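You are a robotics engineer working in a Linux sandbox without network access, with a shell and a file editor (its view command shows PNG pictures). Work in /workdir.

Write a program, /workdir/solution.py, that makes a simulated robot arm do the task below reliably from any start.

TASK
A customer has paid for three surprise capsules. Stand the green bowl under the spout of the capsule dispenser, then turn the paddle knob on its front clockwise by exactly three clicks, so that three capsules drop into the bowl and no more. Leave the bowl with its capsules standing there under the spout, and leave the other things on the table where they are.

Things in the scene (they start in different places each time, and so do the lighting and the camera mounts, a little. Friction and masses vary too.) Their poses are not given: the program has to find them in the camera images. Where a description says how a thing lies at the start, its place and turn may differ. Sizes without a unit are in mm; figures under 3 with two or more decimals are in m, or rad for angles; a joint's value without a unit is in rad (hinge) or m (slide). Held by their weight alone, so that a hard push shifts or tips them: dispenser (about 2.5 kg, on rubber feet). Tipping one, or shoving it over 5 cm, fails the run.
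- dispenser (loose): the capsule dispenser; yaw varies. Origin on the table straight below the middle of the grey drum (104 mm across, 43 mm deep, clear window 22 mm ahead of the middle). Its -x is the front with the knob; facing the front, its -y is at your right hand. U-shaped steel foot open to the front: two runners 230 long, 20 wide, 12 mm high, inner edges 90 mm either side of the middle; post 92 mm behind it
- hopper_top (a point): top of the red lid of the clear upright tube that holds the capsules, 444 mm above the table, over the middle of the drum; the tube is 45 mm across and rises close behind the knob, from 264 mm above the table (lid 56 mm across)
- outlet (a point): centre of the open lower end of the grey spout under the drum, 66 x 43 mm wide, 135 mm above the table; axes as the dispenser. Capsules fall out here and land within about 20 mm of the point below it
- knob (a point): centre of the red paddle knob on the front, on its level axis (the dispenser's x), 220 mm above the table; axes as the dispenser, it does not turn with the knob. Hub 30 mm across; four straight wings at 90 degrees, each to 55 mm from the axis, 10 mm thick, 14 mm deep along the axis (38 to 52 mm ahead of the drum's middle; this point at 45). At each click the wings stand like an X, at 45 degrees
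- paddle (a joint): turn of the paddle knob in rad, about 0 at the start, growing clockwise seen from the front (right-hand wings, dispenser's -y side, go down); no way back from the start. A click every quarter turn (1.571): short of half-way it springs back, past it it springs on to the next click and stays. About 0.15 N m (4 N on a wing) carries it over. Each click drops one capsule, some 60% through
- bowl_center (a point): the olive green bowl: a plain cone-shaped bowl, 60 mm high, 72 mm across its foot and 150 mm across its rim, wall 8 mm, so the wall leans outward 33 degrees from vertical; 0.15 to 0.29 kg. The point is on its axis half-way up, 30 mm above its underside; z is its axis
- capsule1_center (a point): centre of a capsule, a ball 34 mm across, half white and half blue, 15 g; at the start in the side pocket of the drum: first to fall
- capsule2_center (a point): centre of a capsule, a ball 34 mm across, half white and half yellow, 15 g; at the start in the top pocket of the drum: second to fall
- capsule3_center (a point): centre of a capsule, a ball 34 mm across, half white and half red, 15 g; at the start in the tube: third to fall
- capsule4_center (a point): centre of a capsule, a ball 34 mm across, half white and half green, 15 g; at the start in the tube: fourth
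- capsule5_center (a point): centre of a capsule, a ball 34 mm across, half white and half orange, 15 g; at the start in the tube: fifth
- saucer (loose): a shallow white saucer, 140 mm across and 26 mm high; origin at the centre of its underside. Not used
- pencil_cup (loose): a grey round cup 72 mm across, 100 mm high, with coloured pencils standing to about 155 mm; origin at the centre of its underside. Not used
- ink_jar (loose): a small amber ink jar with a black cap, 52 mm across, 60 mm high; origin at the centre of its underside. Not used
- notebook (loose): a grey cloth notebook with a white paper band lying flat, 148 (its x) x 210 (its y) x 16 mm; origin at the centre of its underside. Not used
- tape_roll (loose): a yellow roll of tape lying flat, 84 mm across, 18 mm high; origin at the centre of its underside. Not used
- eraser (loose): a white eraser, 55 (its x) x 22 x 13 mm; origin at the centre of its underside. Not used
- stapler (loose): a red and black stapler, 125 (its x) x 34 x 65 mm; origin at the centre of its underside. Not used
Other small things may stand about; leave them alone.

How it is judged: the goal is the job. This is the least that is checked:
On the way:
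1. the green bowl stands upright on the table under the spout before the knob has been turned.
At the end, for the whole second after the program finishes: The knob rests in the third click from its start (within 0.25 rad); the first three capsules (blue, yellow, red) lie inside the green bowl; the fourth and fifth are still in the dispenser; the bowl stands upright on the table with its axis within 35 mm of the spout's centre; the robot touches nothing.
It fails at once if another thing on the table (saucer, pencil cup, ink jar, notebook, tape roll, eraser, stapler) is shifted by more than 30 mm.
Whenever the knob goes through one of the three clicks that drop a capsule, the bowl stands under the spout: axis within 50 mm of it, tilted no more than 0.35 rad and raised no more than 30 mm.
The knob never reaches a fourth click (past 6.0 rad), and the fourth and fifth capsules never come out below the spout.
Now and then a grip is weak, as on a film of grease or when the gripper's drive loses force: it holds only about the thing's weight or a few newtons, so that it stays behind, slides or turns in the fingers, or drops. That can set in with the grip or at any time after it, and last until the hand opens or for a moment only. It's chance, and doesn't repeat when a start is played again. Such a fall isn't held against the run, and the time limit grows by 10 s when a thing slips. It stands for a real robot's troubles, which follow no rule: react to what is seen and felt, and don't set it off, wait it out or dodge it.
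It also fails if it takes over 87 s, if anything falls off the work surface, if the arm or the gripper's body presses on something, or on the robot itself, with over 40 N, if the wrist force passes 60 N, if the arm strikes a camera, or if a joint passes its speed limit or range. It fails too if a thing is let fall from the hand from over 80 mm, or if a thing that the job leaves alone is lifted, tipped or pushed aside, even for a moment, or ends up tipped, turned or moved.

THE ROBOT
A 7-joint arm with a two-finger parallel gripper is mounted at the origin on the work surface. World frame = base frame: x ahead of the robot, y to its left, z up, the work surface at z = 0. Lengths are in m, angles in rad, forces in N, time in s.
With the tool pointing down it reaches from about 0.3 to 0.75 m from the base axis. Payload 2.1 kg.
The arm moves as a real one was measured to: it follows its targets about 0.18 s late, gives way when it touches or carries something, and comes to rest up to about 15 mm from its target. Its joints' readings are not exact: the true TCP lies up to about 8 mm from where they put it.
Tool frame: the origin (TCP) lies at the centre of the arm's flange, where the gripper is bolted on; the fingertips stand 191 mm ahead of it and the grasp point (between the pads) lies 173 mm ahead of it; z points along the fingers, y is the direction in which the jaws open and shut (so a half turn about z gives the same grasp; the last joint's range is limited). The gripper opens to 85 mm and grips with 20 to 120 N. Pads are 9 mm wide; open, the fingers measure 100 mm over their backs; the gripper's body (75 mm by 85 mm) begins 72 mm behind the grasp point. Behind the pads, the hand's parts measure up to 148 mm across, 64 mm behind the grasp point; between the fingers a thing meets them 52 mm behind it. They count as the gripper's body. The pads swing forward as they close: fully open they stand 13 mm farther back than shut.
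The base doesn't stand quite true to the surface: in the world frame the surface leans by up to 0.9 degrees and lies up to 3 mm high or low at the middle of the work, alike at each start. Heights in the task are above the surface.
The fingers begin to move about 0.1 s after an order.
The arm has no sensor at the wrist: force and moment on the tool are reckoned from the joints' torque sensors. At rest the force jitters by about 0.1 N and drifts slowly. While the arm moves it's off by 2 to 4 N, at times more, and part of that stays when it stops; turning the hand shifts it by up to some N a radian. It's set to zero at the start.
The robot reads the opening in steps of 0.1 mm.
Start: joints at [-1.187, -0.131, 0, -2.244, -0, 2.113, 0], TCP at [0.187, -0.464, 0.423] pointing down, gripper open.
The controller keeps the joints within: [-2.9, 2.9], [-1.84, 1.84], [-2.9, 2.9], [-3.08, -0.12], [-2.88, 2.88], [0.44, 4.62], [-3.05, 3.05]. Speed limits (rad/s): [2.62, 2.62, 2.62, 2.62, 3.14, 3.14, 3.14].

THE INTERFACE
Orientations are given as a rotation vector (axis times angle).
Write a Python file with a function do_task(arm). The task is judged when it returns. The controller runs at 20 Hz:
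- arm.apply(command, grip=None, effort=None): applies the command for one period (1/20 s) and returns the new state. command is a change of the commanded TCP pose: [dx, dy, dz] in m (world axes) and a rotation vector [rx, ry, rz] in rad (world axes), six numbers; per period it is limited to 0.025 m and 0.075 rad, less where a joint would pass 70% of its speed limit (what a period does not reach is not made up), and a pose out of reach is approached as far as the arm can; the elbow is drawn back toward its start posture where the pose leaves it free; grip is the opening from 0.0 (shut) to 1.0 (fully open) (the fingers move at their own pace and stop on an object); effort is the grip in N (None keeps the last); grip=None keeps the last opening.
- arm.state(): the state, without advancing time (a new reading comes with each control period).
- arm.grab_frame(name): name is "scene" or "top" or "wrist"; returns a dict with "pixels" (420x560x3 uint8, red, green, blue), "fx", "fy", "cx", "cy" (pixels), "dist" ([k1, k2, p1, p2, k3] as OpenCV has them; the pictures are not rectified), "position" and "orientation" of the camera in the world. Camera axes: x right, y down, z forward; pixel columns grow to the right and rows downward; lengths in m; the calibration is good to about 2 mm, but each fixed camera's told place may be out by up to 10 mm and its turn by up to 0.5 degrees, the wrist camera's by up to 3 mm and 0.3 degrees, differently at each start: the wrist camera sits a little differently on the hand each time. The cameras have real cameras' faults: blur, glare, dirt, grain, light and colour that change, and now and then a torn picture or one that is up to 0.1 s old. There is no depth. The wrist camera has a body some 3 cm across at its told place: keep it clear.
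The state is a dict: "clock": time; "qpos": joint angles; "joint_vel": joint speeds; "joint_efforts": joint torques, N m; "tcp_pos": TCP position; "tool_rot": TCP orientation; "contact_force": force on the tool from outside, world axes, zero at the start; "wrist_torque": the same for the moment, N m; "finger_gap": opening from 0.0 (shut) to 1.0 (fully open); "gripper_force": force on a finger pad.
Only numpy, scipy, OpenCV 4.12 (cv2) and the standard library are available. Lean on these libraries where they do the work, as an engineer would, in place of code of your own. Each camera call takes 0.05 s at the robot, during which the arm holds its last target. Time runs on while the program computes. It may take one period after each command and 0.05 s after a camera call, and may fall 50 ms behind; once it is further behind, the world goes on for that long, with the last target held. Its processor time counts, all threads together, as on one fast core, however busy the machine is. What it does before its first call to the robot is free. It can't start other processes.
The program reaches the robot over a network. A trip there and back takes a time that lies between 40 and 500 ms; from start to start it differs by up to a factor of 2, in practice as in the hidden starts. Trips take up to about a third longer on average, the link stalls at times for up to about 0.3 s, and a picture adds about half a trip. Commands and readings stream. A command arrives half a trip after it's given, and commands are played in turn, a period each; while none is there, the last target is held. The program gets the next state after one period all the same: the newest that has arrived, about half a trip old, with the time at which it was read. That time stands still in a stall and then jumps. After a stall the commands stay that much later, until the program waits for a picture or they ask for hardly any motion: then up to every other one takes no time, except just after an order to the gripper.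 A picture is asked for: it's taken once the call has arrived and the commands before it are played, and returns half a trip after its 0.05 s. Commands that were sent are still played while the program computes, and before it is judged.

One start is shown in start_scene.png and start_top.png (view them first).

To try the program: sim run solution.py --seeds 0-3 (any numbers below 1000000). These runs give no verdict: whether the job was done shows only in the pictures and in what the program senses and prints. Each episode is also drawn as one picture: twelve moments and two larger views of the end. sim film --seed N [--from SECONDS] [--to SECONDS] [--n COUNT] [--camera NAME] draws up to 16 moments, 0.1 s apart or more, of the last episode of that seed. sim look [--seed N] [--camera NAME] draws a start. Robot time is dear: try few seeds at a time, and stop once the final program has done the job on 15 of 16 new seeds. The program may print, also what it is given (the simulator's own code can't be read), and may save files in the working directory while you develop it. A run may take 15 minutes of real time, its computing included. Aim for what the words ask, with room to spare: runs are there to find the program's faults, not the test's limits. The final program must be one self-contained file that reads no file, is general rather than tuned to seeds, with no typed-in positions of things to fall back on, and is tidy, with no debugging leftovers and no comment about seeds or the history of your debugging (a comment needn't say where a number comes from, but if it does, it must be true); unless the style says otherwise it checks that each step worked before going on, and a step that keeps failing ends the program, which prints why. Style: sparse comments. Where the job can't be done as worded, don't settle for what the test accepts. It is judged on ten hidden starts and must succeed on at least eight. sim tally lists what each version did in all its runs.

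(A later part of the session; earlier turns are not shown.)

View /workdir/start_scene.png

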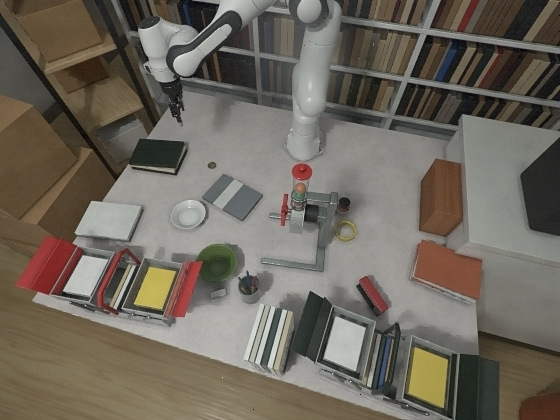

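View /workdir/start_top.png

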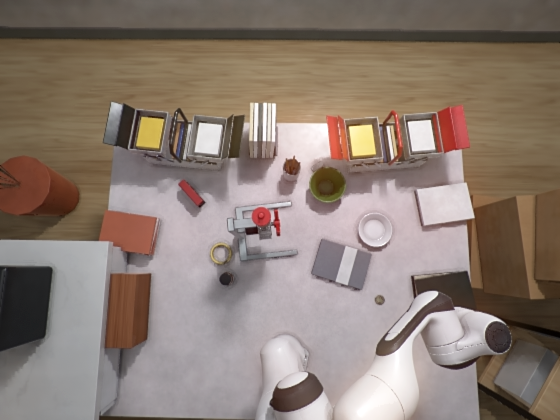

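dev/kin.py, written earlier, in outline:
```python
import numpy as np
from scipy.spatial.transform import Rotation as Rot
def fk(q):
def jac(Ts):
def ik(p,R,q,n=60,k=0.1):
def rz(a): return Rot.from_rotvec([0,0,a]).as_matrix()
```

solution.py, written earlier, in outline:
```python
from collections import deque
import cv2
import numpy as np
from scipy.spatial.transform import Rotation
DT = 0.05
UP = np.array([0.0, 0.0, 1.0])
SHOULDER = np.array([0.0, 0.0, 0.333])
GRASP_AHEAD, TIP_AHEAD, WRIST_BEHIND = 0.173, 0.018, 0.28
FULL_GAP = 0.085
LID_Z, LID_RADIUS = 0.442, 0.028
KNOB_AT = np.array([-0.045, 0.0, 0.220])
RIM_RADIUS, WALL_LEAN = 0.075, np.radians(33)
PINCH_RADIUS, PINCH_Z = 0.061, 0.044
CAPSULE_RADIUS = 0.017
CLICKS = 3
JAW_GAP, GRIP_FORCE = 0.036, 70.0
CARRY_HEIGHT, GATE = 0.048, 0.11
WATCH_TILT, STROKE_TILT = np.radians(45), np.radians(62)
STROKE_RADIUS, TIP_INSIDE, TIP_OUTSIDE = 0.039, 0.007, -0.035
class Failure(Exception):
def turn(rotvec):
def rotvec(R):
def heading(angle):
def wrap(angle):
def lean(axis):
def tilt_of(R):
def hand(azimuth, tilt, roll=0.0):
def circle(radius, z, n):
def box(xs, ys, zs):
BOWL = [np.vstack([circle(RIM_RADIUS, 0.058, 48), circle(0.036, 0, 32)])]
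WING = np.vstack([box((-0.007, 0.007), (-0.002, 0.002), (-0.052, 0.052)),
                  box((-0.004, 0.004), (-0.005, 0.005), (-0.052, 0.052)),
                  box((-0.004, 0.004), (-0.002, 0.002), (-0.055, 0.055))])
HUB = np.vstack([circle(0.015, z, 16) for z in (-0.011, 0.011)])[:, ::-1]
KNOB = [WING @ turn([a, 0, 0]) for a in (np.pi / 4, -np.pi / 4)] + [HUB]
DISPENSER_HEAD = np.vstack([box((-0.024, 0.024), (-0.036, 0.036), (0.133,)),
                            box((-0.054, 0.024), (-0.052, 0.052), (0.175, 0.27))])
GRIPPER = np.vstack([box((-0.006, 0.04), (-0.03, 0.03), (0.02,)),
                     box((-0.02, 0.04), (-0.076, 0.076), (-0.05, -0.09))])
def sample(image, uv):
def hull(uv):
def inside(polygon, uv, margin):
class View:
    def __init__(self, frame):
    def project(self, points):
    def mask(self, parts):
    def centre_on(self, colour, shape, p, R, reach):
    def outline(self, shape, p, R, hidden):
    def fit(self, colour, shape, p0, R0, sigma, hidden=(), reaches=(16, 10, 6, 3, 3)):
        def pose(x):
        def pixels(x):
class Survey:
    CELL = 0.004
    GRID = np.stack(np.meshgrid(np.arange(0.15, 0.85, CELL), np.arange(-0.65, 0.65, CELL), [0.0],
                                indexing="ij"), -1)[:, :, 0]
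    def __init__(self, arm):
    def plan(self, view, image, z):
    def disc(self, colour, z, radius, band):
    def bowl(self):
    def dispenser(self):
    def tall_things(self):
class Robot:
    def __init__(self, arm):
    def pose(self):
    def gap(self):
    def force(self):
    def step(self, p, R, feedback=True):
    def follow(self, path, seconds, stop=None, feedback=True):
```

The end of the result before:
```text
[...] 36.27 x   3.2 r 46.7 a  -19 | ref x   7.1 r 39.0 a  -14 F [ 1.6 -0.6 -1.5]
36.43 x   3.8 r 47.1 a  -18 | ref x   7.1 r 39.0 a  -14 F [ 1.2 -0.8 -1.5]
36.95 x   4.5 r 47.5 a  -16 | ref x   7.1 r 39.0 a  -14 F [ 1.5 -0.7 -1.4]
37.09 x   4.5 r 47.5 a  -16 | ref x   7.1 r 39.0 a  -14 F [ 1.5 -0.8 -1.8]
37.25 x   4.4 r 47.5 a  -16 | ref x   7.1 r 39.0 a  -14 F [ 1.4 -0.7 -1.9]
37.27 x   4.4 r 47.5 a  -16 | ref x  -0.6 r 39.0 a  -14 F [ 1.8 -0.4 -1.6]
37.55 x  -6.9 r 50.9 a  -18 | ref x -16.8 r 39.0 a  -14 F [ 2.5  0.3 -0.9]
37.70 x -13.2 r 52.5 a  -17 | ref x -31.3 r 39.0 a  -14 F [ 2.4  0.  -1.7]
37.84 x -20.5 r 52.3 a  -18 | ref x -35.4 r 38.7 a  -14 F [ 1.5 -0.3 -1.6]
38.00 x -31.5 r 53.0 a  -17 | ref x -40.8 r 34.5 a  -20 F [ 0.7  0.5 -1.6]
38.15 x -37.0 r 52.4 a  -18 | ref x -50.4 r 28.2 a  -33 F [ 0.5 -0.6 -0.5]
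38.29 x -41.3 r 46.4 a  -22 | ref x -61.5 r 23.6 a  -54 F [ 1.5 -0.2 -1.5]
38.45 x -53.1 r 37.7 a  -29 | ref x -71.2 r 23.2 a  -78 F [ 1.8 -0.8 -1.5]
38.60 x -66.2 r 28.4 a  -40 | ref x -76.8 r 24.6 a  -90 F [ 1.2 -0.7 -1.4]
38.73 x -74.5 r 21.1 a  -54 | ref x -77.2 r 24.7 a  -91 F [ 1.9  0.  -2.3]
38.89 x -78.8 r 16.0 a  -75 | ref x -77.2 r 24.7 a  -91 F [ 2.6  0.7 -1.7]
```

```bash
cd /workdir; cat > dev/ident.py <<'E'
import pickle,numpy as np,sys
sys.path.insert(0,'/workdir');sys.path.insert(0,'/workdir/dev')
import kin
from solution import turn,rotvec,GRASP_AHEAD
from scipy.optimize import least_squares
np.set_printoptions(precision=4,suppress=True,linewidth=200)
def load(name):
    d=pickle.load(open(f'/workdir/data/{name}.pkl','rb'))
    if name[0]=='w': return [(p,R,s) for p,R,s in d[2]]
    out=[]
    for p,R,tr,s,g in d[1]:
        Q=turn(tr[3:6])@R; out.append((p+tr[:3]-GRASP_AHEAD*Q[:,2],Q,s))
    return out
data=[]
for name in('w9','w10','w11','r3','r4'):
    L=load(name); rows=[]
    for i in range(14,len(L)):
        s=L[i][2]
        if abs(s['clock']-L[i-10][2]['clock']-.5)>.03: continue
        if name[0]=='r' and 12<s['clock']<25: continue
        Q=turn(s['tool_rot']); J=kin.jac(kin.fk(s['qpos'])); qd=s['joint_vel']
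        e=np.r_[L[i-5][0]-s['tcp_pos'],rotvec(L[i-5][1]@Q.T)]
        v=np.r_[L[i-4][0]-L[i-6][0],rotvec(L[i-4][1]@L[i-6][1].T)]/.1
        rows.append((e,v,J,qd,Q[:,2]))
    data.append([np.array(x) for x in zip(*rows)])
def tip(e,z): return e[:,:3]+np.cross(e[:,3:],z)*.19
for mode in('joint','hybrid'):
  def res(x,use=1):
    out=[]
    for k,(e,v,J,qd,z) in enumerate(data):
        m=(np.abs(qd)>.01).sum(1)>=6
        e,v,J,qd,z=e[m],v[m],J[m],qd[m],z[m]
        sg=np.tanh(qd/.01)
        if mode=='joint': dq=x[:7]*sg*use+x[7:14]*qd+x[14:21]
        else:
            K=np.diag([40,30,50,25,35,25,10.])+np.einsum('nai,a,naj->nij',J,np.array([750,750,750,15,15,15.])*x[26],J)
            dq=np.linalg.solve(K,(30*(x[:7]*sg*use+x[7:14]*qd+x[14:21]))[...,None])[...,0]
        r=e-np.einsum('nij,nj->ni',J,dq)-x[21+k]*v
        out.append(np.c_[tip(r,z),r[:,3:]*.1])
    return np.vstack(out).ravel()
  for use in(0,1):
    x0=np.zeros(27);x0[26]=1
    r=least_squares(res,x0,args=(use,),loss='soft_l1',f_scale=.002)
    print(mode,use,'rms mm',(r.fun.reshape(-1,6)**2).mean(0)**.5*1000,len(r.fun)//6); print(r.x[:7],r.x[7:14],r.x[14:21],r.x[21:],sep='\n')
E
python3 dev/ident.py
```

```text
joint 0 rms mm [4.7137 4.9006 3.4776 1.5856 1.6553 1.557 ] 608
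[ 0.0656  1.6718  0.1396  0.3106  0.821   0.0451 -0.5414]
[0.1071 0.1587 0.1107 0.1799 0.1416 0.1522 0.1534]
[ 0.0029  0.0005 -0.0071 -0.0009  0.0103 -0.0047 -0.014 ]
[-0.0324  0.1308 -0.0001 -0.0045  0.0303  1.241 ]
joint 1 rms mm [3.9092 4.4131 3.2347 1.4978 1.211  1.0228] 608
[0.0033 0.0017 0.0024 0.0052 0.021  0.0036 0.0261]
[0.0695 0.1427 0.0725 0.1542 0.0738 0.1256 0.0853]
[ 0.0041  0.0017 -0.0076  0.0023  0.0053 -0.0063 -0.0125]
[-0.0184  0.1424  0.0124  0.0134  0.0505  1.2908]
hybrid 0 rms mm [4.0904 4.3721 3.1223 1.3397 1.4972 1.4334] 608
[-0.0223 -1.2217  0.514  -0.2605  0.3045  0.1442  0.0951]
[0.2535 0.2143 0.3316 0.1969 0.1625 0.1408 0.06  ]
[-0.0052  0.0012 -0.0064 -0.0041  0.0165 -0.004  -0.0057]
[-0.0322  0.1287 -0.0031 -0.002   0.0277  0.0746]
hybrid 1 rms mm [2.0037 3.5047 2.3394 0.9664 0.8563 0.8671] 608
[0.0182 0.0289 0.0152 0.0315 0.0333 0.0124 0.012 ]
[0.2386 0.164  0.2276 0.1347 0.0278 0.0538 0.0306]
[ 0.0035 -0.0013 -0.0255 -0.0018  0.0091 -0.0072 -0.0057]
[0.0112 0.1721 0.043  0.0489 0.0798 0.2904]
```

```bash
cd /workdir; cat > dev/ident2.py <<'E'
exec(open('/workdir/dev/ident.py').read().split("data=[]")[0])
data=[]
for name in('w9','w10','w11','r3','r4'):
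    L=load(name); rows=[]
    for i in range(14,len(L)-1):
        s=L[i][2]
        if abs(s['clock']-L[i-10][2]['clock']-.5)>.03: continue
        if name[0]=='r' and 12<s['clock']<25: continue
        Q=turn(s['tool_rot']); J=kin.jac(kin.fk(s['qpos'])); qd=s['joint_vel']
        if (np.abs(qd)>.008).sum()<6: continue
        E=np.array([np.r_[L[i-k][0]-s['tcp_pos'],rotvec(L[i-k][1]@Q.T)] for k in range(13)])
        rows.append((E,J,qd,Q[:,2]))
    data.append([np.array(x) for x in zip(*rows)])
def tip(e,z): return e[:,:3]+np.cross(e[:,3:],z)*.19
KQ=np.array([40,30,50,25,35,25,10.])
def res(x,use,free):
    out=[]
    for k,(E,J,qd,z) in enumerate(data):
        w=np.exp(-.5*((np.arange(13)-x[14+k])/1.)**2); e=np.einsum('k,nki->ni',w/w.sum(),E)
        K=np.diag(KQ*np.exp(x[21:28]*free))+np.einsum('nai,a,naj->nij',J,np.r_[[750*x[19]]*3,[15*x[20]]*3],J)
        dq=np.linalg.solve(K,(x[:7]*np.tanh(qd/.008)*use+x[7:14]*qd+x[28:35]+np.einsum('nai,na->ni',J,x[35:37].repeat(3)*np.einsum('nij,nj->ni',J,qd)))[...,None])[...,0]
        r=e-np.einsum('nij,nj->ni',J,dq)
        out.append(np.c_[tip(r,z),r[:,3:]*.1])
    return np.r_[np.vstack(out).ravel(),x[21:28]*.003,0,0,0,0,0]
for use,free in((0,0),(1,0),(1,1)):
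    x0=np.zeros(37);x0[19:21]=1;x0[14:19]=4
    r=least_squares(res,x0,args=(use,free),loss='soft_l1',f_scale=.002)
    x=r.x; print(use,free,'rms mm',(r.fun.reshape(-1,6)**2).mean(0)**.5*1000,len(r.fun)//6); print('f',x[:7],'\nD',x[7:14],x[35:],'\nlag',x[14:19],'Kx',x[19:21],'\nKq',KQ*np.exp(x[21:28]*free),'\nbias',x[28:35])
E
python3 dev/ident2.py
```

```text
0 0 rms mm [4.2732 4.1977 2.8772 1.2455 1.4808 1.252 ] 637
f [ -107.1738   660.8709 -1086.6948  -281.5296  -509.1109  1463.4511   921.4061] 
D [ 4.645   8.5393 12.5609  9.6471  4.8746  4.2504  2.6653] [38.503   0.6172] 
lag [4.8646 8.0022 5.4602 5.5477 6.1287] Kx [0.727  0.9825] 
Kq [40. 30. 50. 25. 35. 25. 10.] 
bias [ 0.1052  0.2624 -0.9441 -0.4313  0.5764 -0.2092 -0.2654]
1 0 rms mm [1.8511 3.2283 2.1444 0.8753 0.8067 0.7331] 637
f [1.0228 1.1974 0.6508 1.4189 1.1468 0.4817 0.5269] 
D [3.3121 5.1693 4.687  4.2008 0.2604 0.9645 0.8665] [7.9086 0.37  ] 
lag [5.4868 8.6692 6.1214 6.2453 6.8852] Kx [0.598  0.8451] 
Kq [40. 30. 50. 25. 35. 25. 10.] 
bias [ 0.1689 -0.0821 -1.0225 -0.1697  0.3237 -0.2248 -0.213 ]
1 1 rms mm [1.824  3.1718 2.1747 0.869  0.792  0.7282] 637
f [1.4377 1.6446 0.4847 1.7378 1.1464 0.6672 0.4662] 
D [4.4237 7.5223 3.496  4.5944 0.1012 1.3771 0.733 ] [13.1922  0.4002] 
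lag [5.4383 8.6266 6.0685 6.2018 6.8422] Kx [0.7518 0.9016] 
Kq [42.3547 47.8972 31.5311 27.6424 31.0611 35.5742  6.5811] 
bias [-0.0489 -0.1196 -0.6812 -0.2021  0.2468 -0.2766 -0.1726]
```

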